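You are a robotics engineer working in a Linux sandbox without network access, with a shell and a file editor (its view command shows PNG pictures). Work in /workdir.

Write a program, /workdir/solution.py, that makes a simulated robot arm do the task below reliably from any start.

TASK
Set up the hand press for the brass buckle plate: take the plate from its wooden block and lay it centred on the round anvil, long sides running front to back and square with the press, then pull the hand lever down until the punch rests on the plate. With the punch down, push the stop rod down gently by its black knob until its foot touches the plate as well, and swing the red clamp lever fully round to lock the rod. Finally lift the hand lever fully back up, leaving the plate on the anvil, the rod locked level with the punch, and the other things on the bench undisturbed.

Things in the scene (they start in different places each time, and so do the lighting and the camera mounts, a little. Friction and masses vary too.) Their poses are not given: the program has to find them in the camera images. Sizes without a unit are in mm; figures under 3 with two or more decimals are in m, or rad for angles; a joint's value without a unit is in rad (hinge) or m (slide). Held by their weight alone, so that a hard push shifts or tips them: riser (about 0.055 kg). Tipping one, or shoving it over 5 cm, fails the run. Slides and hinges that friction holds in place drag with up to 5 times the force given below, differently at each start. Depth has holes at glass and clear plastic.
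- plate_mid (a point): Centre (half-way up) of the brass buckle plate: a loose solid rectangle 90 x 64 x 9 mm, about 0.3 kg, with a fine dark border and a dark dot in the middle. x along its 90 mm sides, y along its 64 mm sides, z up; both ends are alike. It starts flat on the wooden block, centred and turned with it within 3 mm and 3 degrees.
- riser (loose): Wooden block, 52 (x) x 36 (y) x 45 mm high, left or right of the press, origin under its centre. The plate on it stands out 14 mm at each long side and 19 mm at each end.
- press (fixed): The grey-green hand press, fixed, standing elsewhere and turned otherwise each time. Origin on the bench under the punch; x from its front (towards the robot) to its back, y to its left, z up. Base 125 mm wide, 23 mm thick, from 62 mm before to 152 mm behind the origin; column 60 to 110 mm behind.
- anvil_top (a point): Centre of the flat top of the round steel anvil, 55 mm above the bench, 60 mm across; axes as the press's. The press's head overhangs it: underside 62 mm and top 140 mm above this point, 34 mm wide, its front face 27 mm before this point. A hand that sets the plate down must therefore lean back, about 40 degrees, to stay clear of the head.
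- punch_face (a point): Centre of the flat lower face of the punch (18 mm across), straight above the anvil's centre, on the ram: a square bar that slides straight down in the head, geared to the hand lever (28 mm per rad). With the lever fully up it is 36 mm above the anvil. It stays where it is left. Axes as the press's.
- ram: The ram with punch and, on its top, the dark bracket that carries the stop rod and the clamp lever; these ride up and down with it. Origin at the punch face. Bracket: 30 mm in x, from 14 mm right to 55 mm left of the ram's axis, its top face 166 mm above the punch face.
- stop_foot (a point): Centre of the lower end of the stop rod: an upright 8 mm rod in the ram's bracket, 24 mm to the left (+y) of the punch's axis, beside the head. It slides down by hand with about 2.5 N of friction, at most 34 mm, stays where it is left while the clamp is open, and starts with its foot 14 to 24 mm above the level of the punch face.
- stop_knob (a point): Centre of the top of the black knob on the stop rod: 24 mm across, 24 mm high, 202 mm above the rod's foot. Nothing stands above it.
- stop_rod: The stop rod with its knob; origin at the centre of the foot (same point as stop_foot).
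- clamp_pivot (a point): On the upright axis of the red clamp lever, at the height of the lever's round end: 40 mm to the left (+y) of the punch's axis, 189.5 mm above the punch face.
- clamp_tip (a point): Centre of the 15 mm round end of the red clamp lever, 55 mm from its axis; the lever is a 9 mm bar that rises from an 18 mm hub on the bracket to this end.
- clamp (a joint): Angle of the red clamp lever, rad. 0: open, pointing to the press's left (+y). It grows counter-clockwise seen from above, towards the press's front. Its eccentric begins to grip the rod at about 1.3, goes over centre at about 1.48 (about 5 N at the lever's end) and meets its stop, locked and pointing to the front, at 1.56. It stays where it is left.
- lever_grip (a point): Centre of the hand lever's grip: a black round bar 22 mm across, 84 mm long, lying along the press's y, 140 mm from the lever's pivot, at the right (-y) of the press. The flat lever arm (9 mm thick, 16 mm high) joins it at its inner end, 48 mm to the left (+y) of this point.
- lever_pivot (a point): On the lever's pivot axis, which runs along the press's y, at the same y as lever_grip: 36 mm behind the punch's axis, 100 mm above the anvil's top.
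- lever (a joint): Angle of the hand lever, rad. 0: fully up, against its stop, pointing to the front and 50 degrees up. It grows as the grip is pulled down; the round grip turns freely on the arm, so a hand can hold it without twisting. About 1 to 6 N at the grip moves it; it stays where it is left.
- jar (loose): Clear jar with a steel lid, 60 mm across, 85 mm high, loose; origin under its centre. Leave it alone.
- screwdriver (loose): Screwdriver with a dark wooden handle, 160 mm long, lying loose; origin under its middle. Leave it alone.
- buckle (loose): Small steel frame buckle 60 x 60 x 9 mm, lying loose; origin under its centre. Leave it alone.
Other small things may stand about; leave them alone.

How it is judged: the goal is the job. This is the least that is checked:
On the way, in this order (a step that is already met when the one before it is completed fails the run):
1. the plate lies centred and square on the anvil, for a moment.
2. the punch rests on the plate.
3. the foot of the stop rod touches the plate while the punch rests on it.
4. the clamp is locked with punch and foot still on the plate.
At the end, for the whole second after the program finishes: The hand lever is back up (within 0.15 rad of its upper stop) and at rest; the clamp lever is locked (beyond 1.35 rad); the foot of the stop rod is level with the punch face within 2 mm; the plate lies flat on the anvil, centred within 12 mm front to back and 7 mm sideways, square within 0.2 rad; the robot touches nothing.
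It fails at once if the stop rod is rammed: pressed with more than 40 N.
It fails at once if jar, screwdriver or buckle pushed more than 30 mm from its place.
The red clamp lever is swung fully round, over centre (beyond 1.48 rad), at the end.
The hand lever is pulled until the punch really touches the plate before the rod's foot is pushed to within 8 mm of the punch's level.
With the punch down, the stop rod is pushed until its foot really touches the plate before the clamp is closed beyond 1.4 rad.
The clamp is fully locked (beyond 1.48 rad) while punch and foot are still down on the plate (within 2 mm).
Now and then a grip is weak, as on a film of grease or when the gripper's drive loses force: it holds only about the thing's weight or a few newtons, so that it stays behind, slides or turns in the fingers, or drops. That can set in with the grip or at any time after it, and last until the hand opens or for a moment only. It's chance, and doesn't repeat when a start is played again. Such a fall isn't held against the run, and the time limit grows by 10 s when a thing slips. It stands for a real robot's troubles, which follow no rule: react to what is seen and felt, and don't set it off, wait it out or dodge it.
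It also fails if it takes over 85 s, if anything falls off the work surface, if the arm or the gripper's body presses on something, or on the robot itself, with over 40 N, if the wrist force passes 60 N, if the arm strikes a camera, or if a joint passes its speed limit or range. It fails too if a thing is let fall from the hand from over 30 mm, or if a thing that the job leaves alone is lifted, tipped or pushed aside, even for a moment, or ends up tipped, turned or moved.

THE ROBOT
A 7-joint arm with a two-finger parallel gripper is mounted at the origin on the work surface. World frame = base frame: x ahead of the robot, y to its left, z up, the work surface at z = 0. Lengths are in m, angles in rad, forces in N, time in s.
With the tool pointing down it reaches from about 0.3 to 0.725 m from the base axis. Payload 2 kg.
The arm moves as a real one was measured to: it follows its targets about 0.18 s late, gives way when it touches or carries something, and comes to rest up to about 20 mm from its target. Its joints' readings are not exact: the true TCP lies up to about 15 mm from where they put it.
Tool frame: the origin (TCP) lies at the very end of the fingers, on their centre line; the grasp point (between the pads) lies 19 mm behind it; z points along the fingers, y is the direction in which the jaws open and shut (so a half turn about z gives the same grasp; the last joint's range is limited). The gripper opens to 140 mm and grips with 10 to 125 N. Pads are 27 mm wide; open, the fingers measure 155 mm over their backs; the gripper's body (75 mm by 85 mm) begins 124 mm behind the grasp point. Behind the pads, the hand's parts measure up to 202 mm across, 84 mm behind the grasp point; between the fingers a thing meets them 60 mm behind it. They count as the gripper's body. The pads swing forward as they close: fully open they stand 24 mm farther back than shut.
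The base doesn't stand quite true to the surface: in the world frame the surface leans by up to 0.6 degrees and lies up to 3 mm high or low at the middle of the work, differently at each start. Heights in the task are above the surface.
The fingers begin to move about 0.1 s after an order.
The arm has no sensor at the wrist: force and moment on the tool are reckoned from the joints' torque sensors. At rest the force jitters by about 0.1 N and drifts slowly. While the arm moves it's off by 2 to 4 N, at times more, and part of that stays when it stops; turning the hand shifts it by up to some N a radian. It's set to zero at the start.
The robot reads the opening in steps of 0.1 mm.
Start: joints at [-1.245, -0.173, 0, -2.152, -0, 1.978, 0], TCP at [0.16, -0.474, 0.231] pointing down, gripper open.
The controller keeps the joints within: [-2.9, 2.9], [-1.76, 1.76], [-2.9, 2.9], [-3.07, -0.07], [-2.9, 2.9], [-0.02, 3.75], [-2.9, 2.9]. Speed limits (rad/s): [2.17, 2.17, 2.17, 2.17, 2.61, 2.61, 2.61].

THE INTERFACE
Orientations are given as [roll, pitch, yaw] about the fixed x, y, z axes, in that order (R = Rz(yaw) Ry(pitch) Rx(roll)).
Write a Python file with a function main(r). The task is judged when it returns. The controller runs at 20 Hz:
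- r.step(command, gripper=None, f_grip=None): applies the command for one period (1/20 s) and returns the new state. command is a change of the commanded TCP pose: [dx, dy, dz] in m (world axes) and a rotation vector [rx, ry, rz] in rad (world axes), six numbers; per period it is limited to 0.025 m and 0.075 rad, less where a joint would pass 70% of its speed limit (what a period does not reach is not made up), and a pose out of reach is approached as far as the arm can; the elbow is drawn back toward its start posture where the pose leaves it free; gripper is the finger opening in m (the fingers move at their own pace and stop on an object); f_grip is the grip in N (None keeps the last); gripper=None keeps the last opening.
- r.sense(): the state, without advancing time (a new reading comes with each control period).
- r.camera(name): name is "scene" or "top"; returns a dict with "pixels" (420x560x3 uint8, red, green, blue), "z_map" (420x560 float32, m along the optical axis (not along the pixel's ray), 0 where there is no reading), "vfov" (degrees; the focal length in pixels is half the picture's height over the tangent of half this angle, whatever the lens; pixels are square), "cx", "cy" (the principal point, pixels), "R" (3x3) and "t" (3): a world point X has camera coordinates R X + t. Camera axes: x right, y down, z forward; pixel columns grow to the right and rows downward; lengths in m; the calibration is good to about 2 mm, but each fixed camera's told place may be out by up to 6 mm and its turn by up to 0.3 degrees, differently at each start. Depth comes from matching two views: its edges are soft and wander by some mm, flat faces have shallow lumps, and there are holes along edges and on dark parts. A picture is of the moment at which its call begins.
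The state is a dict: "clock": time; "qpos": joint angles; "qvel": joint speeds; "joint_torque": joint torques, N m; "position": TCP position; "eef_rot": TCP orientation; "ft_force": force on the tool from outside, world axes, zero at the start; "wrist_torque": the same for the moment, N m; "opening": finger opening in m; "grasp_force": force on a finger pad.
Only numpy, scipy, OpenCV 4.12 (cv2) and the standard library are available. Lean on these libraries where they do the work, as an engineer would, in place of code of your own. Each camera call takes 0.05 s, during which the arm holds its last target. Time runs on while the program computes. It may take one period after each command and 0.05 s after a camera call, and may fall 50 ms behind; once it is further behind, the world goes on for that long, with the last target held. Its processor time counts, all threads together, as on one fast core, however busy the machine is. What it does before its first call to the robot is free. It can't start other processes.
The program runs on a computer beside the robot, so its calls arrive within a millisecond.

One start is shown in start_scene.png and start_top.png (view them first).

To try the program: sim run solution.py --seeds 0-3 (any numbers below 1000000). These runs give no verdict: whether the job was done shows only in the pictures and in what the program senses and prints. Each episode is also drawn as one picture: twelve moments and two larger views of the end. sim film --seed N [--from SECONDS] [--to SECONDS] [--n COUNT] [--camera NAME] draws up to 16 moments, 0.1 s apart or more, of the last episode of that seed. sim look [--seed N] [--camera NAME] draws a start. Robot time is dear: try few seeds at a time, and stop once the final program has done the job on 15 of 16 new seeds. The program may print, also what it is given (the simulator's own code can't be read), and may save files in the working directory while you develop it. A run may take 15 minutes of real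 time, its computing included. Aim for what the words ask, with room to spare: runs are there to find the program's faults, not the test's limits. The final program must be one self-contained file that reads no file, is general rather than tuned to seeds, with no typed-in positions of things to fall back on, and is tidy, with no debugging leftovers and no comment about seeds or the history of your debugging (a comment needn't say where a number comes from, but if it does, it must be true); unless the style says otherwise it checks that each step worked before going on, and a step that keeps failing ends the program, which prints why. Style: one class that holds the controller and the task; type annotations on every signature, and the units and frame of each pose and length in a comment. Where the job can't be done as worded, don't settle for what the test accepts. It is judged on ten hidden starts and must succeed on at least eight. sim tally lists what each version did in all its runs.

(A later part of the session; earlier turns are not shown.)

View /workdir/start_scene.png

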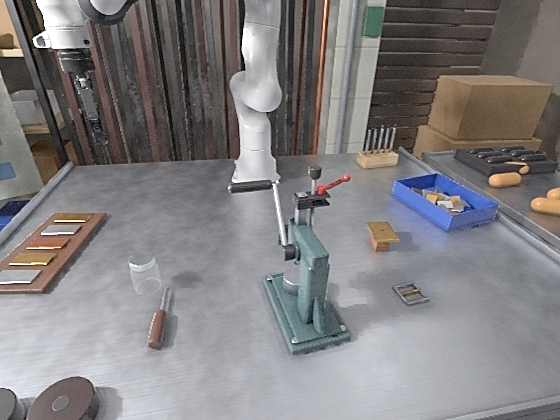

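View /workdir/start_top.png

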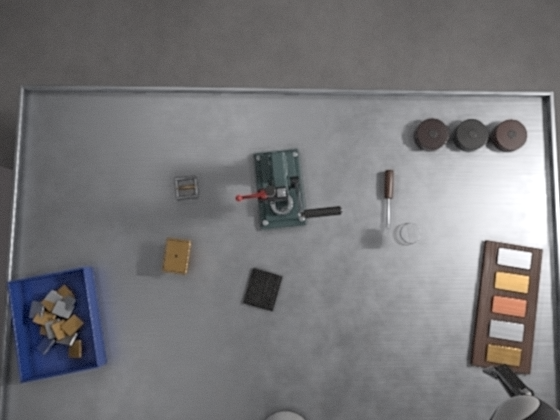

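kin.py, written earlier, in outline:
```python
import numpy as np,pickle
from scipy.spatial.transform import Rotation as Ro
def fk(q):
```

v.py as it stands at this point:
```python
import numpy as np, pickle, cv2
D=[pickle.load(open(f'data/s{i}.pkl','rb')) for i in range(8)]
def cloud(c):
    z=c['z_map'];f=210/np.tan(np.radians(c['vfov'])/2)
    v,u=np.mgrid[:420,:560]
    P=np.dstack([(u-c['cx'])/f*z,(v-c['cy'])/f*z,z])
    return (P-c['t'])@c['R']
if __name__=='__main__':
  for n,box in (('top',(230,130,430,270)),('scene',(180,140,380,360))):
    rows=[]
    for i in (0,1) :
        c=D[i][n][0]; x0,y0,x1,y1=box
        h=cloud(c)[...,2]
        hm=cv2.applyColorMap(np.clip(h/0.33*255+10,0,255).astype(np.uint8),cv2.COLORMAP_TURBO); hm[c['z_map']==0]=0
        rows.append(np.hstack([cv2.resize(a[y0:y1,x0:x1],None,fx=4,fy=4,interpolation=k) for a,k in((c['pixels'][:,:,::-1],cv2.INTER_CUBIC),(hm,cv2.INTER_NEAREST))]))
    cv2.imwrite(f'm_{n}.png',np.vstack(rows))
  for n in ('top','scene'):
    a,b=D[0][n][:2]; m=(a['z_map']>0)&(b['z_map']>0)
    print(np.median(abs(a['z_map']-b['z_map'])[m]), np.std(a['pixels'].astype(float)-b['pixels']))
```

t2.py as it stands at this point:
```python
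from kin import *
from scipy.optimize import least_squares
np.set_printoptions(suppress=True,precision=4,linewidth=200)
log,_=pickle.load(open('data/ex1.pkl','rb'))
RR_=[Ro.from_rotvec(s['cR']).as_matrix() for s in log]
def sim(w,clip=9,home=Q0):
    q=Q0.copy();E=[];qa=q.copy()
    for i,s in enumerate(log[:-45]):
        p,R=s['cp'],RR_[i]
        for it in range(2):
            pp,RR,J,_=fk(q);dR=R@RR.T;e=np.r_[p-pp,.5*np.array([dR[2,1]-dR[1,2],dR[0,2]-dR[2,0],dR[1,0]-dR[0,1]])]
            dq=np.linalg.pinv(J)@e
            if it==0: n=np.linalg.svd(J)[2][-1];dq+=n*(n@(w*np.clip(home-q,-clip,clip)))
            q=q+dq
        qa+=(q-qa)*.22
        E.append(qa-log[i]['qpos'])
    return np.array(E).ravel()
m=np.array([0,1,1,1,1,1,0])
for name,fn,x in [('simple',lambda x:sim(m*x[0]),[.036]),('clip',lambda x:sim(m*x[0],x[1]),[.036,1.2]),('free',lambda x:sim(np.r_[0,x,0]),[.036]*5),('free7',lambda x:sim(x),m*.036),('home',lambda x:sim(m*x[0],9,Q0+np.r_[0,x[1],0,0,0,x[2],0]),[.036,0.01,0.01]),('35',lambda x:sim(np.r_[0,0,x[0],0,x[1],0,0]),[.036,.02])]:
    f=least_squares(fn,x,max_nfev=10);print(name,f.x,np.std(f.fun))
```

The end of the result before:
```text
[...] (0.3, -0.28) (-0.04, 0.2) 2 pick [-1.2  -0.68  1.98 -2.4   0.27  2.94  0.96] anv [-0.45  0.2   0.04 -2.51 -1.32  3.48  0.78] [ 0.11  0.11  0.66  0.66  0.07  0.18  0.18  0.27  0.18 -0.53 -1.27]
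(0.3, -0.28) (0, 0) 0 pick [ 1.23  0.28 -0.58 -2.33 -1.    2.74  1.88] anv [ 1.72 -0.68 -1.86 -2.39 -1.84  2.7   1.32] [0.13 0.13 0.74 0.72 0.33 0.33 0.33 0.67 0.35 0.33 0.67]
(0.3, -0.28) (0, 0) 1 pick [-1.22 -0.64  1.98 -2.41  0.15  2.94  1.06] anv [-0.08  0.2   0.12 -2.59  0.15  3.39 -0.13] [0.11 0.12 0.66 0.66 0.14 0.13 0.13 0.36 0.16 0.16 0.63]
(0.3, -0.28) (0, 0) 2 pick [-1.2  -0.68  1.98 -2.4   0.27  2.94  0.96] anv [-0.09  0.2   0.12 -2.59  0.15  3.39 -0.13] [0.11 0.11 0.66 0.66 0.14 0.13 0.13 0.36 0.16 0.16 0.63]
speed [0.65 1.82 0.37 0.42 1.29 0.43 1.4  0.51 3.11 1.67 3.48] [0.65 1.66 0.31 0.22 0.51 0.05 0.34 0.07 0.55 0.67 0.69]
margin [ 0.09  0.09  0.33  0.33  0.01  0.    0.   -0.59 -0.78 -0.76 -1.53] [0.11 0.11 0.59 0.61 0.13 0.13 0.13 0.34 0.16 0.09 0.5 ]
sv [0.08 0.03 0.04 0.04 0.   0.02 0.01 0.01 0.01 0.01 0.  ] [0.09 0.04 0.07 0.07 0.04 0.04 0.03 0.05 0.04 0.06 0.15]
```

```bash
cd /workdir; cat > ts.py <<'E'
from kin import *
import itertools,sys
np.set_printoptions(suppress=True,precision=2,linewidth=220)
def rot(ax,a):
    v=np.zeros(a.shape+(3,));v[...,ax]=a;return Ro.from_rotvec(v).as_matrix()
def Hm(yaw,lean): return rot(2,yaw)@rot(1,-lean)@np.diag([1.,-1,-1])
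def fkb(q):
    N=len(q);R=np.tile(np.eye(3),(N,1,1));p=np.zeros((N,3));Z=[];O=[]
    for j,(a,d,al) in enumerate(zip(A,Dd,AL)):
        ca,sa=np.cos(al),np.sin(al);c,s=np.cos(q[:,j]),np.sin(q[:,j])
        p=p+R@np.array([a,-d*sa,d*ca]);M=np.zeros((N,3,3));M[:,0,0]=c;M[:,0,1]=-s;M[:,1,0]=s*ca;M[:,1,1]=c*ca;M[:,1,2]=-sa;M[:,2,0]=s*sa;M[:,2,1]=c*sa;M[:,2,2]=ca
        R=R@M;Z.append(R[:,:,2]);O.append(p)
    p=p+TL*R[:,:,2];Z=np.stack(Z,1);O=np.stack(O,1)
    return p,R,np.concatenate([np.cross(Z,p[:,None]-O),Z],2).transpose(0,2,1)
def simb(W,w):
    N=len(w);q=np.tile(Q0,(N,1));x0=np.tile([.16,-.474,.231,-1.245,0],(N,1));out=[]
    for x1,T in W:
        n=int(T*20);sm=np.zeros(N);mg=np.full(N,9.)
        for i in range(1,n+1):
            u=i/n;u=u*u*(3-2*u);x=x0+(x1-x0)*u;R=Hm(x[:,3],x[:,4]);qq=q
            for it in range(2):
                pp,RR,J=fkb(q);dR=R@RR.transpose(0,2,1);e=np.c_[x[:,:3]-pp,.5*(dR[:,2,1]-dR[:,1,2]),.5*(dR[:,0,2]-dR[:,2,0]),.5*(dR[:,1,0]-dR[:,0,1])]
                Ji=J.transpose(0,2,1)@np.linalg.inv(J@J.transpose(0,2,1)+1e-5*np.eye(6));dq=(Ji@e[...,None])[...,0]
                if it==0: dq+=((np.eye(7)-Ji@J)@(w*(Q0-q))[...,None])[...,0]
                q=q+dq
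            mg=np.minimum(mg,np.minimum(q-LO,HI-q).min(1));sm=np.maximum(sm,(abs(q-qq)/VM/.035).max(1))
        x0=x1;out.append((q.copy(),sm,mg))
    return out
WS=np.array([[-0.0267,0.1017,0.0358,0.1883,0.0321,0.105,-0.004],[0,.027,.027,.027,.027,.027,0],[0,-.009,.032,.1,.029,.009,0]])
C=list(itertools.product([(.52,-.3,.28),(.5,-.32,-.28),(.56,.3,.28),(.54,.3,-.28)],[(.585,-.04,-.22),(.585,.06,.22),(.59,.06,-.22),(.59,-.04,.22),(.635,0,0),(.635,.06,-.2),(.635,-.04,.2),(.635,.06,.2),(.635,-.04,-.2)],range(3)))
pl=np.array([c[0] for c in C]);pr=np.array([c[1] for c in C]);w=WS[[c[2] for c in C]];N=len(C)
def at(f,x,y,z,dyaw,lean):
    c,s=np.cos(f[:,2]),np.sin(f[:,2]);return np.c_[f[:,0]+x*c-y*s,f[:,1]+x*s+y*c,np.full(N,z),f[:,2]+dyaw,np.full(N,lean)]
def ev(k,verbose=False):
    L,r1,a1,o1,l1,r2,o2,l2,z=k
    s=-np.sign(pl[:,1]);az=np.arctan2(pl[:,1],pl[:,0]);dy=az+s*np.maximum(.6,s*(pl[:,2]-az))-pl[:,2]
    pol=lambda r,a,o,l:np.c_[r*np.cos(a),r*np.sin(a),np.full(N,z),a+o,np.full(N,l)]
    pre=at(pr,-.125,0,.075,0,L);az2=np.arctan2(pre[:,1],pre[:,0])
    mid=np.where(s[:,None]>0,[[.3,-.4,.22,-.6,0]],[[.42,0,.25,-.3,0]])
    W=[(mid,1.5),(at(pl,-.01,0,.11,dy,L),2.5),(at(pl,-.01,0,.11,0,L),1),(at(pl,-.01,0,.04,0,L),2.5),(at(pl,-.01,0,.08,0,L),1),
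       (pol(r1,-s*a1,s*o1,l1),1.5),(pol(r2,az2,s*o2,l2),2),(pre,1.5),(pre,1),(at(pr,-.012,0,.07,0,L),2),(at(pr,-.012,0,.055,0,L),2),(at(pr,-.1,0,.1,0,L),1.5),(at(pr,-.14,-.05,.33,-.3,.3),2),(at(pr,-.054,-.088,.33,-1.57,0),2)]
    o=simb(W,w);sm=np.array([a[1] for a in o]);mg=np.array([a[2] for a in o])
    if verbose:
        print('speed',sm.max(1));print('margin',mg.min(1))
        for i in range(0,N,7):print(C[i],o[8][0][i],o[10][0][i],mg[:,i].min().round(2))
    return np.mean(np.clip(.2-mg[:-1].min(0),0,1))+.1*np.mean(np.clip(sm[4:-2].max(0)-.6,0,2))
if __name__=='__main__':
    from scipy.optimize import differential_evolution as de
    f=de(ev,[(.65,.78),(.42,.55),(0,.45),(0,.7),(.6,.9),(.42,.52),(-.3,.5),(.6,.9),(.075,.12)],popsize=5,maxiter=14,workers=4,updating='deferred',polish=False,seed=1)
    print(f.x,f.fun);ev(f.x,True)
E
export OMP_NUM_THREADS=1; time python3 ts.py
```

```text
[0.66 0.53 0.22 0.49 0.72 0.51 0.   0.62 0.1 ] 0.1467294614599964
speed [   0.6     1.03    0.37    0.36    0.34    0.95    0.79    1.55    0.37    1.23    0.33    7.      7.05 1192.54]
margin [   0.57    0.49    0.46    0.22    0.22    0.19    0.1    -0.05   -0.05   -0.05    0.17    0.04   -0.59 -100.17]
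((0.52, -0.3, 0.28), (0.585, -0.04, -0.22), 0) [-0.94 -0.48  1.35 -2.77  2.3   3.07 -1.56] [-1.52 -0.85  1.75 -2.55  2.04  2.71 -1.18] 0.19
((0.52, -0.3, 0.28), (0.59, 0.06, -0.22), 1) [-0.85 -0.63  1.63 -2.78  1.81  3.1  -0.68] [-1.31 -1.02  1.78 -2.51  1.89  2.71 -0.75] 0.25
((0.52, -0.3, 0.28), (0.635, 0, 0), 2) [-1.07 -0.31  1.3  -2.67  2.26  3.01 -1.91] [-1.59 -1.07  1.72 -2.46  2.05  2.39 -1.25] 0.33
((0.52, -0.3, 0.28), (0.635, 0.06, 0.2), 0) [ 0.2  -0.09 -0.03 -2.59  2.43  3.11 -2.46] [ 1.4   0.54 -1.21 -2.39  1.99  2.74 -1.66] 0.09
((0.5, -0.32, -0.28), (0.585, -0.04, -0.22), 1) [-0.96 -0.64  1.43 -2.83  2.11  2.95 -1.25] [-1.5  -0.95  1.73 -2.56  2.04  2.63 -1.12] 0.2
((0.5, -0.32, -0.28), (0.59, 0.06, -0.22), 2) [-0.89 -0.52  1.65 -2.73  1.93  3.2  -0.86] [-1.26 -1.26  1.74 -2.54  1.92  2.5  -0.65] 0.27
((0.5, -0.32, -0.28), (0.635, 0.06, -0.2), 0) [-1.13 -0.52  1.76 -2.62  1.94  3.16 -0.98] [-1.48 -0.97  1.85 -2.38  1.85  2.74 -0.8 ] 0.22
((0.5, -0.32, -0.28), (0.635, 0.06, 0.2), 1) [-0.62 -0.15  0.83 -2.65  2.23  3.03 -2.17] [ 0.46  0.23 -0.26 -2.28  2.17  3.09 -2.12] 0.26
((0.56, 0.3, 0.28), (0.585, -0.04, -0.22), 2) [-0.83 -0.34  0.94 -3.12 -0.1   3.54  0.49] [-1.96 -0.39  1.84 -2.74 -0.56  3.58  0.84] -0.05
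((0.56, 0.3, 0.28), (0.59, -0.04, 0.22), 0) [ 0.85 -0.82 -1.6  -2.82 -1.84  2.9   0.67] [ 1.4  -0.85 -1.82 -2.5  -1.93  2.83  0.92] 0.25
((0.56, 0.3, 0.28), (0.635, 0.06, -0.2), 1) [-1.04 -0.4   1.42 -2.91 -0.02  3.39  0.7 ] [-1.9  -0.44  2.02 -2.57 -0.41  3.41  0.92] 0.11
((0.56, 0.3, 0.28), (0.635, 0.06, 0.2), 2) [-0.48 -0.05  0.31 -2.93 -0.58  3.58  0.24] [-0.19  0.24  0.17 -2.61 -0.3   3.5   0.08] -100.17
((0.54, 0.3, -0.28), (0.585, 0.06, 0.22), 0) [ 1.01 -0.74 -1.43 -2.87 -2.07  2.83  1.22] [ 1.6  -0.74 -1.77 -2.53 -2.07  2.76  1.32] 0.2
((0.54, 0.3, -0.28), (0.59, -0.04, 0.22), 1) [-0.62 -0.02 -0.06 -2.87 -1.27  3.66  0.45] [-0.65  0.22  0.25 -2.63 -0.94  3.55  0.34] -1.74
((0.54, 0.3, -0.28), (0.635, 0.06, -0.2), 2) [-1.05 -0.42  1.4  -2.91 -0.11  3.39  0.77] [-1.89 -0.46  1.99 -2.55 -0.54  3.41  1.04] 0.12
((0.54, 0.3, -0.28), (0.635, -0.04, -0.2), 0) [ 1.18 -0.59 -1.36 -2.76 -1.99  2.61  1.71] [ 1.72 -0.61 -1.86 -2.41 -1.98  2.64  1.65] 0.29

real	3m19.554s
user	11m52.999s
sys	0m0.279s
```

```bash
cd /workdir; cat > solution.py <<'E'
"""Set up the hand press: plate on the anvil, punch down, stop rod set and locked, lever up.

Units are m, rad, N and s throughout. Frames:
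  world  the robot's base frame, in which it reports its TCP and takes its commands;
  bench  the top camera's idea of the world, levelled so that the bench is z = 0;
  press  origin on the bench under the punch, x to the press's back, y to its left, z up;
  plate  origin at the centre of the plate's top face, x along its long sides, away from the robot;
  tool   origin at the TCP, z along the fingers, y along the jaws' travel.
A hand pose is [x, y, z, yaw, lean] in the bench frame: the TCP, the heading of the tool's x axis,
and the angle by which the hand leans back from pointing straight down.
A plate pose is [x, y, z, yaw, dip] in the bench frame: dip is how far its far end points down.
"""
from __future__ import annotations

from itertools import product
from typing import Any, Callable, Optional

import cv2
import numpy as np
from scipy.optimize import least_squares
from scipy.spatial.transform import Rotation
from scipy.special import expit

Array = np.ndarray
View = dict[str, Any]  # a picture with its rays and points, bench frame (see PressSetter.look)

# The press, m and rad, press frame.
BASE_CENTRE = np.array([0.045, 0.0])
BASE_HALF = np.array([0.107, 0.0625])
BASE_RIM_Z = 0.018
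ANVIL_Z = 0.055
PLATE_HALF = np.array([0.045, 0.032])  # plate frame
PLATE_THICKNESS = 0.009
SEAT_Z = ANVIL_Z + PLATE_THICKNESS  # top of the plate on the anvil
LEVER_PIVOT = np.array([0.036, -0.088, 0.155])
LEVER_LENGTH = 0.140
LEVER_RISE = np.radians(50.0)
LEVER_DOWN = (ANVIL_Z + 0.036 - SEAT_Z) / 0.028  # lever angle with the punch on the plate
GRIP_RADIUS = 0.011
KNOB_DOWN = np.array([0.0, 0.024, SEAT_Z + 0.202])  # knob's top with the foot on the plate
CLAMP_PIVOT = np.array([0.0, 0.040, SEAT_Z + 0.1895])  # with the punch on the plate
CLAMP_LENGTH = 0.055
CLAMP_BALL_RADIUS = 0.0075
CLAMP_OVER_CENTRE = 1.48
CLAMP_STOP = 1.56
OVERHEAD_Z = 0.345  # a TCP at this height clears the whole press

# The hand, m and rad.
PAD_HALF = np.array([0.0135, 0.0075])  # half section of the shut fingertips, tool frame
GRASP_DEPTH = 0.019  # grasp point behind the TCP
LEAN = 0.70  # keeps the hand clear of the press's head

# The controller.
PERIOD = 0.05  # s
LAG = 0.18  # s by which the arm follows its target
GAIN = 0.15  # share of the pose error made up in each period
BUMP_FORCE = 25.0  # N that stop a free move
TRIES = 3


def wrap(angle: float, period: float = 2 * np.pi) -> float:
    """The angle (rad) folded into half a period either side of zero."""
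    return (angle + period / 2) % period - period / 2


def turn(yaw: float) -> Array:
    """Rotation matrix for a yaw (rad) about z."""
    return Rotation.from_euler("z", yaw).as_matrix()


def hand_rotation(pose: Array) -> Rotation:
    """Tool-to-bench rotation of a hand pose."""
    return Rotation.from_euler("xyz", [np.pi, -pose[4], pose[3]])


def outline_distance(points: Array, pose: Array, half: Array) -> Array:
    """Signed distance (m) of points [x, y] from a rectangle at pose [x, y, yaw], same frame."""
    local = (points - pose[:2]) @ turn(pose[2])[:2, :2]
    return (np.abs(local) - half).max(axis=-1)


def rectangle_around(points: Array) -> tuple[Array, Array]:
    """Pose [x, y, yaw] and half sizes, long side first, of the least rectangle round points (m)."""
    centre, size, degrees = cv2.minAreaRect((points[:, :2] * 1e3).astype(np.float32))
    yaw = wrap(np.radians(degrees + 90 * (size[1] > size[0])), np.pi)
    return np.array([centre[0] / 1e3, centre[1] / 1e3, yaw]), np.sort(size)[::-1] / 2e3


def fit_plane(points: Array, bands: tuple[float, ...]) -> Array:
    """[a, b, c] of z = a x + b y + c, refitted to the points within each band (m) in turn."""
    design = np.c_[points[:, :2], np.ones(len(points))]
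    plane = np.linalg.lstsq(design, points[:, 2], rcond=None)[0]
    for band in bands:
        near = np.abs(design @ plane - points[:, 2]) < band
        plane = np.linalg.lstsq(design[near], points[near, 2], rcond=None)[0]
    return plane


def grown(mask: Array, pixels: int) -> Array:
    """The mask, dilated."""
    return cv2.dilate(mask.astype(np.uint8), np.ones((2 * pixels + 1,) * 2, np.uint8)) > 0


def blobs(mask: Array, least: int) -> list[Array]:
    """The mask's connected parts of at least so many pixels, largest first."""
    _, labels, stats, _ = cv2.connectedComponentsWithStats(mask.astype(np.uint8))
    order = 1 + np.argsort(-stats[1:, cv2.CC_STAT_AREA])
    return [labels == i for i in order if stats[i, cv2.CC_STAT_AREA] >= least]


class PressSetter:
    """Perception, arm controller and task. A step that does not work raises RuntimeError."""

    def __init__(self, robot: Any) -> None:
        self.robot = robot
        self.state: dict[str, Any] = robot.sense()
        self.cameras: dict[str, View] = {}
        self.bench_rotation = Rotation.identity()  # bench to world
        self.bench_origin = np.zeros(3)  # m, world frame
        self.tcp_offset = np.zeros(3)  # m, bench frame: TCP as seen less TCP as read
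        self.press = np.zeros(3)  # [x, y, yaw], m and rad, bench frame
        self.target = self.hand()  # hand pose being asked for
        self.expected = self.hand()  # the target as a lagging arm would follow it
        self.carrying = False

    # ---------------------------------------------------------------- frames

    def tcp(self) -> Array:
        """The TCP, m, bench frame."""
        read = self.bench_rotation.inv().apply(self.state["position"] - self.bench_origin)
        return read + self.tcp_offset

    def tool_rotation(self) -> Rotation:
        """Tool-to-bench rotation."""
        return self.bench_rotation.inv() * Rotation.from_euler("xyz", self.state["eef_rot"])

    def hand(self) -> Array:
        """The present hand pose."""
        _, pitch, yaw = self.tool_rotation().as_euler("xyz")
        return np.r_[self.tcp(), yaw, -pitch]

    def force(self) -> Array:
        """Outside force on the tool, N, bench frame."""
        return self.bench_rotation.inv().apply(self.state["ft_force"])

    def from_press(self, point: Any) -> Array:
        """Points (m) from the press frame to the bench frame."""
        return np.asarray(point) @ turn(self.press[2]).T + [*self.press[:2], 0.0]

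    def to_press(self, point: Array) -> Array:
        """Points (m) from the bench frame to the press frame."""
        return (point - [*self.press[:2], 0.0]) @ turn(self.press[2])

    def at_press(self, point: Any, yaw: float = 0.0, lean: float = 0.0) -> Array:
        """Hand pose for a TCP (m) and yaw (rad) given in the press frame."""
        return np.r_[self.from_press(point), self.press[2] + yaw, lean]

    # ------------------------------------------------------------ perception

    def calibrate(self, name: str) -> None:
        """Level a camera's pose, and balance its colours, on the bench's surface."""
        shot = self.robot.camera(name)
        rows, columns = shot["z_map"].shape
        focal = rows / 2 / np.tan(np.radians(shot["vfov"]) / 2)
        v, u = np.mgrid[:rows, :columns]
        rays = np.dstack([(u - shot["cx"]) / focal, (v - shot["cy"]) / focal, np.ones(u.shape)])
        eye = -shot["R"].T @ shot["t"]
        points = eye + (rays * shot["z_map"][..., None])[::2, ::2] @ shot["R"]
        x, y, z = np.moveaxis(points, -1, 0)
        surface = (np.abs(z) < 0.025) & (x > 0.3) & (x < 0.85) & (np.abs(y) < 0.45)
        if surface.sum() < 1000:
            raise RuntimeError(f"the {name} camera does not see the bench")
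        a, b, c = fit_plane(points[surface], (0.008, 0.005, 0.004))
        tilt, origin = Rotation.from_rotvec([b, -a, 0.0]), np.array([0.0, 0.0, c])
        rotation = shot["R"] @ tilt.as_matrix()  # bench to camera
        grey = np.median(shot["pixels"][::2, ::2][surface], axis=0)
        self.cameras[name] = {
            "rotation": rotation, "eye": tilt.inv().apply(eye - origin), "rays": rays @ rotation,
            "focal": focal, "centre": np.array([shot["cx"], shot["cy"]]),
            "balance": (grey.mean() / grey).astype(np.float32)}
        if name == "top":
            self.bench_rotation, self.bench_origin = tilt, origin

    def look(self, name: str, frames: int = 3) -> View:
        """The mean of some pictures: colour shares, depth (m) and points (m, bench frame).

        Depth and points are NaN where there is no reading.
        """
        shots = [self.robot.camera(name) for _ in range(frames)]
        camera = self.cameras[name]
        depths = np.array([shot["z_map"] for shot in shots])
        count = (depths > 0).sum(axis=0)
        depth = np.where(2 * count > frames, depths.sum(axis=0) / np.maximum(count, 1), np.nan)
        colour = sum(shot["pixels"].astype(np.float32) for shot in shots) / frames
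        colour *= camera["balance"]
        return {**camera, "depth": depth,
                "shares": colour / (colour @ np.ones(3, np.float32) + 15)[..., None],
                "points": camera["eye"] + camera["rays"] * depth[..., None]}

    @staticmethod
    def project(view: View, points: Array) -> Array:
        """Pixels [column, row] of points (m, bench frame)."""
        local = (points - view["eye"]) @ view["rotation"].T
        return local[..., :2] / local[..., 2:] * view["focal"] + view["centre"]

    @staticmethod
    def on_plane(view: View, mask: Array, plane: Any) -> Array:
        """Where the mask's rays meet the plane z = a x + b y + c, m, bench frame."""
        normal = np.array([-plane[0], -plane[1], 1.0])
        rays = view["rays"][mask]
        return view["eye"] + rays * ((plane[2] - view["eye"] @ normal) / (rays @ normal))[:, None]

    def fit_base(self, view: View, guess: Array) -> Array:
        """Pose [x, y, yaw] (bench frame) of the centre of the press's base, from its rim's step."""
        height = view["points"][..., 2]
        points = view["points"][(height < 0.03) & ~grown(height > 0.035, 3)]
        points = points[np.abs(outline_distance(points[:, :2], guess, BASE_HALF)) < 0.022]
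        for softness in (0.004, 0.0018):
            fit = least_squares(
                lambda pose: points[:, 2] - BASE_RIM_Z * expit(
                    -outline_distance(points[:, :2], pose, BASE_HALF) / softness),
                guess, loss="soft_l1", f_scale=0.002, x_scale=[1.0, 1.0, 10.0])
            guess = fit.x
        if len(points) < 500 or np.median(np.abs(fit.fun)) > 0.004:
            raise RuntimeError("the green thing in view does not fit the press's base")
        return guess

    def find_press(self) -> None:
        """Locate the press from the top, and shift the scene camera to agree on its place."""
        for name in ("top", "scene"):
            self.calibrate(name)
        top = self.look("top")
        red, green, blue = np.moveaxis(top["shares"], -1, 0)
        paint = (green - red > 0.025) & (blue < 1.15 * green) & ~(top["points"][..., 2] < -0.02)
        parts = blobs(grown(paint, 2), 1000)
        if not parts:
            raise RuntimeError("the press is not in view")
        guess, _ = rectangle_around(self.on_plane(top, parts[0] & paint, (0, 0, BASE_RIM_Z)))
        base = self.fit_base(top, guess)
        self.press = np.r_[base[:2] - turn(base[2])[:2, :2] @ BASE_CENTRE, base[2]]
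        self.cameras["scene"]["eye"][:2] += (base - self.fit_base(self.look("scene"), base))[:2]
        self.adopt_pose()

    @staticmethod
    def brassiness(view: View) -> Array:
        """How yellow each pixel is; about zero for grey things."""
        red, green, blue = np.moveaxis(view["shares"], -1, 0)
        return np.where(green - blue > 0.4 * (red - blue), red - blue, 0.0)

    def fit_plate(self, view: View, face: Array, plane: Any, guess: Array) -> Array:
        """Plate pose from the visible part (pixel mask) of its top face, which lies in the plane.

        The guess is [x, y, yaw], bench frame. Pixels of things in front of the plate are ignored.
        """
        brass = self.brassiness(view)
        near = grown(face, 5)
        points = self.on_plane(view, near, plane)
        share = np.clip(brass[near] / np.median(brass[face]), 0.0, 1.0)
        hidden = grown(view["points"][..., 2] > points[:, 2].max() + 0.012, 2)[near]
        use = face[near] | ~hidden
        points, share = points[use, :2], share[use]
        for softness in (0.005, 0.0018):
            guess = least_squares(
                lambda pose: expit(-outline_distance(points, pose, PLATE_HALF) / softness) - share,
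                guess, loss="soft_l1", f_scale=0.3, x_scale=[1.0, 1.0, 20.0]).x
        x, y, yaw = guess
        dip = -np.arctan(plane[0] * np.cos(yaw) + plane[1] * np.sin(yaw))
        return np.array([x, y, np.dot(plane, [x, y, 1.0]), yaw, dip])

    def find_loose_plate(self) -> Array:
        """Plate pose of the plate lying in the open."""
        view = self.look("top")
        found = []
        for face in blobs(self.brassiness(view) > 0.09, 350):
            points = view["points"][face & ~grown(~face, 2) & np.isfinite(view["depth"])]
            if len(points) < 100:
                continue
            plane = (0.0, 0.0, np.median(points[:, 2]))
            guess, half = rectangle_around(self.on_plane(view, face, plane))
            misfit = np.abs(half - PLATE_HALF).max()
            if misfit < 0.007 and np.hypot(*guess[:2]) < 0.75:
                found.append((misfit, face, plane, guess))
        if not found:
            raise RuntimeError("the plate is not in view")
        return self.fit_plate(view, *min(found, key=lambda item: item[0])[1:])

    def find_plate_near(self, guess: Array, level: bool) -> Array:
        """Plate pose of the partly hidden plate near a guessed one, whose height holds if level."""
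        view = self.look("top")
        plane = (0.0, 0.0, guess[2])
        face = self.brassiness(view) > 0.09
        flat = guess[[0, 1, 3]]
        face[face] = outline_distance(self.on_plane(view, face, plane)[:, :2], flat, PLATE_HALF) < 0.02
        if face.sum() < 80:
            raise RuntimeError("the plate is not where it should be")
        if not level:
            height = view["points"][..., 2]
            clear = face & ~grown(~face | (height > guess[2] + 0.015), 2) & np.isfinite(height)
            if clear.sum() < 40:
                raise RuntimeError("too little of the plate is in view")
            plane = fit_plane(view["points"][clear], (0.006,))
        return self.fit_plate(view, face, plane, flat)

    def find_fingertips(self) -> None:
        """Correct the TCP's reading by where the scene camera sees the shut fingertips."""
        view = self.look("scene")
        self.tick()
        tcp, rotation = self.tcp(), self.tool_rotation().as_matrix()
        low, high = np.r_[-PAD_HALF, -0.05], np.r_[PAD_HALF, 0.0]
        corners = tcp + np.array(list(product(*zip(low, high)))) @ rotation.T
        distance = (tcp - view["eye"]) @ view["rotation"][2]
        behind = view["depth"] - distance
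        solid = (np.abs(behind) < 0.04) - (behind > 0.05).astype(np.float32)

        # Match the fingertips' silhouette, in a patch magnified about the TCP.
        zoom, half, reach = 4, 70, 64
        pixel = self.project(view, tcp)
        warp = np.c_[zoom * np.eye(2), half + reach - zoom * pixel]
        patch = cv2.warpAffine(cv2.GaussianBlur(solid, (0, 0), 1.0), warp, (2 * (half + reach) + 1,) * 2)
        outline = np.rint(half + zoom * (self.project(view, corners) - pixel)).astype(np.int32)
        shape = cv2.fillConvexPoly(np.zeros((2 * half + 1,) * 2, np.uint8), cv2.convexHull(outline), 1)
        template = (2.0 * shape - grown(shape, 4 * zoom)).astype(np.float32)
        template *= cv2.circle(np.zeros_like(shape), (half, half), half, 1, -1)
        _, score, _, peak = cv2.minMaxLoc(cv2.matchTemplate(patch, template, cv2.TM_CCORR))
        shift = np.r_[(np.array(peak) - reach) / zoom * distance / view["focal"], 0.0] @ view["rotation"]

        # Then their distance, from the rays that enter the fingertips' box there.
        window = np.s_[max(int(pixel[1]) - 45, 0):int(pixel[1]) + 30,
                       max(int(pixel[0]) - 35, 0):int(pixel[0]) + 35]
        eye, rays = (view["eye"] - tcp - shift) @ rotation, view["rays"][window] @ rotation
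        slabs = np.sort([(low * [1, 1, 0.6] - eye) / rays, (high - eye) / rays], axis=0)
        entry, leave = slabs[0].max(axis=-1), slabs[1].min(axis=-1)
        gaps = (view["depth"][window] - entry)[~grown(entry > leave, 1) & (solid[window] > 0)]
        if score < 0.3 * np.abs(template).sum() or len(gaps) < 10:
            raise RuntimeError("the fingertips are not in view")
        shift += np.median(gaps) / distance * (tcp + shift - view["eye"])
        self.tcp_offset += shift
        self.target[:3] += shift
        self.expected[:3] += shift

    def find_lever(self) -> float:
        """The hand lever's angle (rad), from the scene camera's points on its grip."""
        view = self.look("scene", 2)
        points = view["points"][np.isfinite(view["depth"])]
        arm = self.to_press(points) - LEVER_PIVOT
        near = (np.abs(arm[:, 1]) < 0.035) & (np.abs(np.hypot(arm[:, 0], arm[:, 2]) - LEVER_LENGTH) < 0.016)
        sight = points[near] - view["eye"]
        axis = points[near] + 0.8 * GRIP_RADIUS * sight / np.linalg.norm(sight, axis=1)[:, None]
        angles = self.lever_angle(axis)
        angles = angles[(angles > -0.2) & (angles < 1.45)]
        if len(angles) < 40:
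            raise RuntimeError("the hand lever is not in view")
        return float(np.median(angles))

    def find_clamp(self, lever: float) -> float:
        """The clamp lever's angle (rad), from its red end; the lever's angle (rad) gives its height."""
        view = self.look("scene", 2)
        redness = cv2.GaussianBlur(view["shares"][..., 0] - view["shares"][..., 1], (0, 0), 2.0)
        angles = np.arange(-0.2, 1.8, 0.005)
        pivot = CLAMP_PIVOT + [0.0, 0.0, 0.028 * (LEVER_DOWN - lever)]
        tips = pivot + CLAMP_LENGTH * np.c_[-np.sin(angles), np.cos(angles), 0 * angles]
        pixels = self.project(view, self.from_press(tips)).astype(np.float32)
        score = cv2.remap(redness, pixels[None], None, cv2.INTER_LINEAR)[0]
        if score.max() < 0.05:
            raise RuntimeError("the clamp lever is not in view")
        return float(np.average(angles, weights=np.maximum(score - 0.7 * score.max(), 0.0)))

    # ------------------------------------------------------------ controller

    def adopt_pose(self) -> None:
        """Take the present hand pose as the target."""
        self.target, self.expected = self.hand(), self.hand()

    def tick(self, target: Optional[Array] = None, steer: Optional[Array] = None,
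             opening: Optional[float] = None, grip: Optional[float] = None) -> None:
        """Run one period towards a hand pose, with the jaws' opening (m) and grip (N).

        steer (3 x 3, bench frame) projects onto the directions in which the position error is
        made up; without it the arm is left to give way, in orientation too.
        """
        target = self.target if target is None else target
        shift = target[:3] - self.target[:3]
        spin = (hand_rotation(target) * hand_rotation(self.target).inv()).as_rotvec()
        if steer is not None:
            error = self.expected[:3] - self.tcp()
            twist = (hand_rotation(self.expected) * self.tool_rotation().inv()).as_rotvec()
            shift += GAIN * steer @ np.clip(error, -0.02, 0.02)
            spin += GAIN * np.clip(twist, -0.05, 0.05)
        command = self.bench_rotation.apply([shift, spin]).ravel()
        self.state = self.robot.step(command, gripper=opening, f_grip=grip)
        self.expected += (target - self.expected) * PERIOD / (LAG + PERIOD)
        self.target = target.copy()
        if self.carrying and abs(self.state["opening"] - 2 * PLATE_HALF[1]) > 0.006:
            self.carrying = False
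            raise RuntimeError("the plate has left the fingers")

    def move(self, goal: Array, speed: float = 0.3, turn_speed: float = 0.9,
             opening: Optional[float] = None) -> None:
        """Move straight to a hand pose at a mean speed (m/s, rad/s), stopping at a bump."""
        start, resting = self.target.copy(), self.force()
        duration = max(np.linalg.norm(goal[:3] - start[:3]) / speed,
                       np.linalg.norm(goal[3:] - start[3:]) / turn_speed, 0.3)
        phase = 0.0
        while phase < 1.0:
            # Near the end of joint 5's range, leave the elbow time to swing out and relieve it.
            pace = np.clip((2.8 - abs(self.state["qpos"][4])) / 0.4, 0.25, 1.0)
            phase = min(phase + pace * PERIOD / duration, 1.0)
            self.tick(start + (goal - start) * phase ** 2 * (3 - 2 * phase), np.eye(3), opening)
            if np.linalg.norm(self.force() - resting) > BUMP_FORCE:
                for back in np.linspace(self.target, self.target + (start - goal) * min(phase, 0.25), 10):
                    self.tick(back)
                self.adopt_pose()
                raise RuntimeError("the hand bumped into something")

    def settle(self, tolerance: float = 0.0012) -> None:
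        """Wait until the hand rests within a tolerance (m) of its target."""
        calm = 0
        for _ in range(40):
            before = self.tcp()
            self.tick(steer=np.eye(3))
            error = np.linalg.norm(self.tcp() - self.target[:3])
            twist = (hand_rotation(self.target) * self.tool_rotation().inv()).magnitude()
            still = np.linalg.norm(self.tcp() - before) < tolerance / 3
            calm = calm + 1 if error < tolerance and twist < 8 * tolerance and still else 0
            if calm == 2:
                return
        if error > 0.006:
            raise RuntimeError("the hand does not reach its pose")

    def jaws(self, opening: float, grip: Optional[float] = None) -> float:
        """Set the opening (m) and grip (N), wait for the fingers, and return the opening reached."""
        for count in range(30):
            before = self.state["opening"]
            self.tick(opening=opening, grip=grip)
            if count >= 4 and abs(self.state["opening"] - before) < 0.0003:
                break
        return self.state["opening"]

    def push(self, path: Callable[[float], Array], travel: Callable[[Array], float], end: float,
             window: tuple[float, float], speed: float, firm: float, most: float,
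             guided: bool = False) -> bool:
        """Push along a path until something stops the hand near its end, then ease off.

        path gives the hand pose, and travel the TCP's place, by the distance (m) along the path.
        A stop counts within the window (m before, m beyond) round the end, once the hand stands
        still against the firm force (N). The push is given up at the most force (N).
        A guided hand is led by what it holds; any other is steered along the path.
        """
        resting, place = self.force(), travel(self.target[:3])
        trail, stopped = [], False
        while place < end + window[1] + 0.06:
            reached = travel(self.tcp())
            trail.append(reached)
            ahead = path(reached + 0.001)[:3] - path(reached)[:3]
            ahead /= np.linalg.norm(ahead)
            load = (resting - self.force()) @ ahead
            still = len(trail) > 5 and reached - trail[-6] < 0.0007
            stopped = reached > end - window[0] and ((still and load > firm) or load > most)
            if stopped or load > most or reached > end + window[1]:
                break
            place += PERIOD * np.clip(2.0 * (end - reached), 0.02, speed)
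            pose = path(place)
            self.push_step(pose, ahead, path(reached), guided)
        for _ in range(20):
            if (resting - self.force()) @ ahead < 6.0:
                break
            pose = self.target.copy()
            pose[:3] -= 0.0015 * ahead
            self.tick(pose)
        self.adopt_pose()
        return stopped

    def push_step(self, pose: Array, ahead: Array, on_path: Array, guided: bool) -> None:
        """One period of a push: on to a hand pose, steering across the direction ahead (bench frame)."""
        self.expected[:3] = on_path[:3]
        self.tick(pose, None if guided else np.eye(3) - np.outer(ahead, ahead))

    def push_down(self, height: float, window: tuple[float, float], firm: float, most: float) -> bool:
        """Push straight down until stopped with the TCP near a height (m); see push."""
        start = self.target.copy()
        return self.push(lambda depth: np.r_[start[:2], -depth, start[3:]], lambda tcp: -tcp[2],
                         -height, window, 0.03, firm, most)

    # ------------------------------------------------------------- the plate

    def pick_plate(self) -> Array:
        """Take the plate with a leaning hand; return its centre from the TCP (m, plate frame)."""
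        plate = self.find_loose_plate()
        bearing = np.arctan2(plate[1], plate[0])
        side = np.sign(plate[3] - bearing)
        askew = bearing + side * max(0.6, abs(plate[3] - bearing))
        tip = np.array([-0.010, 0.0, -0.008])
        grasp = np.r_[plate[:3] + turn(plate[3]) @ tip, plate[3], LEAN]
        hover = grasp + [*turn(plate[3]) @ [-0.015, 0.0, 0.065], 0.0, 0.0]
        if plate[1] * self.target[1] < 0:
            self.move(np.array([0.41, 0.0, 0.22, askew, 0.0]), 0.4, opening=0.0)
            self.move(np.r_[hover[:3], askew, LEAN], 0.3, 0.55)
        else:
            self.move(np.r_[hover[:3], askew, LEAN], 0.3, 0.8, opening=0.0)
        self.move(hover, turn_speed=0.5)
        self.settle(0.002)
        self.find_fingertips()
        self.move(grasp, 0.08, opening=0.09)
        self.settle()
        if abs(self.jaws(0.0, 80.0) - 2 * PLATE_HALF[1]) > 0.004:
            raise RuntimeError("the fingers did not close on the plate")
        self.carrying = True
        self.move(self.target + [0.0, 0.0, 0.035, 0.0, 0.0], 0.06)
        return -tip

    def place_plate(self, held: Array) -> None:
        """Carry the plate, held with its centre so far from the TCP (m, plate frame), to the anvil."""
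        lift = 0.012
        front = self.at_press(np.array([-0.105, 0.0, SEAT_Z + lift]) - held, lean=LEAN)
        side = np.sign(self.state["qpos"][4])
        bearing = np.arctan2(front[1], front[0])
        stage = np.array([0.46 * np.cos(bearing), 0.46 * np.sin(bearing), 0.085, bearing + 0.2 * side, LEAN])
        self.move(stage, 0.16, 0.4)
        self.move(front, 0.1, 0.35)
        self.settle()
        plate = self.find_plate_near(np.r_[self.tcp() + turn(self.press[2]) @ held, self.press[2], 0.0], False)
        self.tick()
        hand = self.hand()
        print("in hand", np.round(1e3 * (plate[:3] - hand[:3]) @ turn(hand[3]), 1), plate[3] - hand[3], plate[4])
        twist = self.press[2] - plate[3]
        tcp = self.from_press([0.0, 0.0, SEAT_Z]) + turn(twist) @ (hand[:3] - plate[:3])
        seat = np.r_[tcp, hand[3] + twist, LEAN]
        self.move(seat + [0.0, 0.0, lift, 0.0, 0.0], 0.08)
        self.settle()
        if not self.push_down(seat[2], (0.006, 0.008), 4.0, 10.0):
            raise RuntimeError("the plate did not come to rest on the anvil")
        print("seat", np.round(1e3 * (self.tcp() - seat[:3]), 1))
        self.carrying = False
        self.jaws(0.09)
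        self.move(self.target + [*turn(self.press[2]) @ [-0.085, 0.0, 0.06], 0.0, 0.0], 0.12)
        self.settle(0.004)
        plate = self.find_plate_near(np.r_[self.from_press([0.0, 0.0, SEAT_Z]), self.press[2], 0.0], True)
        print("on anvil", np.round(1e3 * self.to_press(plate[:3]), 1), plate[3] - self.press[2])

    # ------------------------------------------------------------- the press

    def lever_angle(self, grip: Array) -> Array:
        """Lever angle (rad) that puts the grip nearest to points (m, bench frame)."""
        arm = self.to_press(grip) - LEVER_PIVOT
        return LEVER_RISE - np.arctan2(arm[..., 2], -arm[..., 0])

    def at_lever(self, angle: float) -> Array:
        """Hand pose that holds the grip from above at a lever angle (rad)."""
        rise = LEVER_RISE - angle
        grip = LEVER_PIVOT + LEVER_LENGTH * np.array([-np.cos(rise), 0.0, np.sin(rise)])
        return self.at_press(grip - [0.0, 0.0, GRASP_DEPTH], -np.pi / 2)

    def travel_overhead(self, pose: Array, opening: float) -> None:
        """Rise, then cross above the press to over a hand pose, setting the opening (m)."""
        if self.target[2] < OVERHEAD_Z - 0.01:
            self.move(np.r_[self.target[:2], OVERHEAD_Z, self.target[3:]])
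        self.move(np.r_[pose[:2], OVERHEAD_Z, pose[3:]], opening=opening)

    def swing_lever(self, goal: float) -> None:
        """Take the grip and swing the lever against its stop at the goal angle (rad)."""
        start = self.find_lever()
        sense = LEVER_LENGTH if goal > 0 else -LEVER_LENGTH
        grasp = self.at_lever(start)
        self.travel_overhead(grasp, 0.06)
        self.move(grasp, 0.2)
        self.settle(0.002)
        held = abs(self.jaws(0.0, 60.0) - 2 * GRIP_RADIUS) < 0.004
        stopped = held and self.push(
            lambda arc: self.at_lever(arc / sense),
            lambda tcp: sense * self.lever_angle(tcp + [0.0, 0.0, GRASP_DEPTH]),
            sense * goal, (0.010, 0.020), 0.08, 13.0, 25.0, guided=True)
        print("hand angle", self.lever_angle(self.tcp() + [0.0, 0.0, GRASP_DEPTH]))
        self.jaws(0.06)
        self.move(np.r_[self.target[:2], OVERHEAD_Z, self.target[3:]])
        angle = self.find_lever()
        print("lever", start, angle, held, stopped)
        if not stopped or abs(angle - goal) > 0.08:
            raise RuntimeError(f"the hand lever was left at {angle:.2f} rad, not against its stop")

    def set_rod(self) -> None:
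        """Push the stop rod down with the shut fingertips until its foot stands on the plate."""
        above = self.at_press(KNOB_DOWN + [0.0, 0.0, 0.032], -np.pi / 2)
        self.travel_overhead(above, 0.0)
        self.settle(0.002)
        self.find_fingertips()
        self.move(above, 0.1)
        self.settle()
        stopped = self.push_down(KNOB_DOWN[2], (0.005, 0.006), 15.0, 22.0)
        print("rod", np.round(1e3 * (self.to_press(self.tcp()) - KNOB_DOWN), 1), stopped)
        self.move(above, 0.1)
        if not stopped:
            raise RuntimeError("the stop rod did not come to rest on the plate")

    def at_clamp(self, angle: float) -> Array:
        """Hand pose with the flat of the shut fingers behind the clamp's end at its angle (rad)."""
        tip = [PAD_HALF[1] + CLAMP_BALL_RADIUS, CLAMP_LENGTH - 0.002, -0.012]
        return self.at_press(CLAMP_PIVOT + turn(angle) @ tip, angle - np.pi / 2)

    def clamp_angle(self, tcp: Array) -> float:
        """Clamp angle (rad) for a TCP (m, bench frame); the inverse of at_clamp."""
        arm, first = (self.to_press(point)[:2] - CLAMP_PIVOT[:2] for point in (tcp, self.at_clamp(0.0)[:3]))
        return wrap(np.arctan2(arm[1], arm[0]) - np.arctan2(first[1], first[0]))

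    def lock_clamp(self) -> None:
        """Sweep the clamp lever round to its stop with the shut fingers."""
        first = self.find_clamp(LEVER_DOWN)
        start = self.at_clamp(first - 0.25)
        self.move(np.r_[start[:2], self.target[2], start[3:]], 0.15)
        self.move(start, 0.1)
        self.settle(0.002)
        stopped = self.push(
            lambda arc: self.at_clamp(arc / CLAMP_LENGTH), lambda tcp: CLAMP_LENGTH * self.clamp_angle(tcp),
            CLAMP_LENGTH * CLAMP_STOP, (0.005, 0.012), 0.04, 16.0, 28.0)
        reached = self.clamp_angle(self.tcp())
        self.move(self.at_clamp(reached - 0.15), 0.1)
        self.move(np.r_[self.target[:2], OVERHEAD_Z, self.target[3:]])
        angle = self.find_clamp(LEVER_DOWN)
        print("clamp", first, reached, angle, stopped)
        if not stopped:
            raise RuntimeError(f"the clamp lever was left at {angle:.2f} rad, not locked")

    def run(self) -> None:
        """Do the whole job."""
        self.find_press()
        self.place_plate(self.pick_plate())
        self.move(self.at_press([-0.15, -0.03, 0.25], -0.2, 0.3), 0.15, 0.4, opening=0.0)
        self.move(self.at_press([-0.13, -0.07, OVERHEAD_Z], -0.9), 0.2)
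        self.travel_overhead(self.at_lever(0.0), 0.0)
        self.settle(0.002)
        self.find_fingertips()
        self.swing_lever(LEVER_DOWN)
        self.set_rod()
        self.lock_clamp()
        self.swing_lever(0.0)


def main(r: Any) -> None:
    """Entry point."""
    try:
        PressSetter(r).run()
    except RuntimeError as reason:
        print(f"Stopped: {reason}.")
E
cat > tail.py <<'E'

# ---- dev recorder
import pickle as _pk, os as _os, traceback as _tb
_main=main
class _Rec:
    def __init__(s,r): s.r=r;s.log=[];s.pics=[];s.t=0;s.ev=[]
    def sense(s): return s.r.sense()
    def step(s,c,gripper=None,f_grip=None):
        st=s.r.step(c,gripper=gripper,f_grip=f_grip);s.log.append(dict(st,cmd=np.array(c),tgt=_me[0].target.copy(),hand=_me[0].hand()));s.t=st['clock'];return st
    def camera(s,n):
        c=s.r.camera(n);s.pics.append((n,s.t,c));return c
_me=[]
def _wrap(name):
    f=getattr(PressSetter,name)
    def g(self,*a,**k):
        if not _me:_me.append(self)
        rec=self.robot;n0=len(rec.pics);snap=dict(state=self.state,off=self.tcp_offset.copy(),t=rec.t)
        try: out=f(self,*a,**k)
        except RuntimeError as e:
            rec.ev.append((name,a,n0,snap,str(e)));print('[%.1f] %s !! %s'%(rec.t,name,e));raise
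        if name.startswith('find'): rec.ev.append((name,a,n0,snap,out))
        x=np.round(self.tcp_offset*1e3,1) if name=='find_fingertips' else np.round(self.press,3) if name=='find_press' else np.round(out,3) if isinstance(out,(float,np.ndarray)) else out
        if name=='push': x=(out,'off-end mm %.1f'%(1e3*(a[1](self.tcp())-a[2])))
        if name=='find_plate_near': x=(np.round(1e3*self.to_press(out[:3]),1),np.round(1e3*(out[:3]-self.tcp())@turn(self.hand()[3]),1),round(float(out[3]-self.press[2]),3),round(float(out[4]),3))
        print('[%.1f] %s'%(rec.t,name),x if x is not None else np.round(self.state['qpos'],2));return out
    setattr(PressSetter,name,g)
for _n in dir(PressSetter):
    if _n.startswith('find') or _n in('push','pick_plate','place_plate','swing_lever','set_rod','lock_clamp','lay_down'): _wrap(_n)
def main(r):
    np.set_printoptions(suppress=True,linewidth=200)
    rec=_Rec(r)
    try:_main(rec)
    except Exception: print(_tb.format_exc())
    Q=np.array([s['qpos'] for s in rec.log]);print('qmin',Q.min(0).round(2),'qmax',Q.max(0).round(2))
    k='%.0f_%.0f'%tuple(_me[0].press[:2]*1e3);print('file',k)
    _pk.dump((rec.log,rec.pics,rec.ev,_me[0].press),open('data/r_%s.pkl'%k,'wb'))
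E
cat > go.sh <<'E'
cat solution.py tail.py > dev.py; sim run dev.py --seeds $1
E
cat > off.py <<'E'
import pickle,numpy as np,time,cv2
from solution import *
np.set_printoptions(suppress=True,precision=4,linewidth=200)
class Fake:
    def __init__(s,d): s.d=d;s.i=0
    def sense(s): return s.d['s']
    def step(s,*a,**k): return s.d['s']
    def camera(s,n): s.i+=1;return s.d[n][s.i%3]
if __name__=='__main__':
  for i in range(8):
    d=pickle.load(open(f'data/s{i}.pkl','rb'));t=time.process_time();P=PressSetter(Fake(d));P.find_press();t1=time.process_time()
    c=d['scene'][0]
    print(P.press,P.cameras['scene']['eye']+c['R'].T@c['t'],P.find_loose_plate(),round(P.find_lever(),3),round(P.find_clamp(0),3),t1-t,time.process_time()-t1)
    if i==0:
        _,pics=pickle.load(open('data/ex1.pkl','rb'))
        for k in 'bd':
            P.robot=Fake(pics[k]);P.tcp_offset*=0;P.find_fingertips();print(P.tcp_offset,P.tcp())
E
OMP_NUM_THREADS=1 python3 off.py
```

```text
[ 0.6237 -0.0257 -0.2138] [ 0.0049  0.0092 -0.0044] [ 0.5145 -0.2877  0.0515  0.1855 -0.    ] -0.007 0.374 0.34905047999999994 0.13184418399999998
[-0.0013  0.0069 -0.0038] [ 0.4749 -0.2664  0.1548]
Traceback (most recent call last):
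  File "/workdir/off.py", line 17, in <module>
    P.robot=Fake(pics[k]);P.tcp_offset*=0;P.find_fingertips();print(P.tcp_offset,P.tcp())
                                          ~~~~~~~~~~~~~~~~~^^
  File "/workdir/solution.py", line 335, in find_fingertips
    raise RuntimeError("the fingertips are not in view")
RuntimeError: the fingertips are not in view
```

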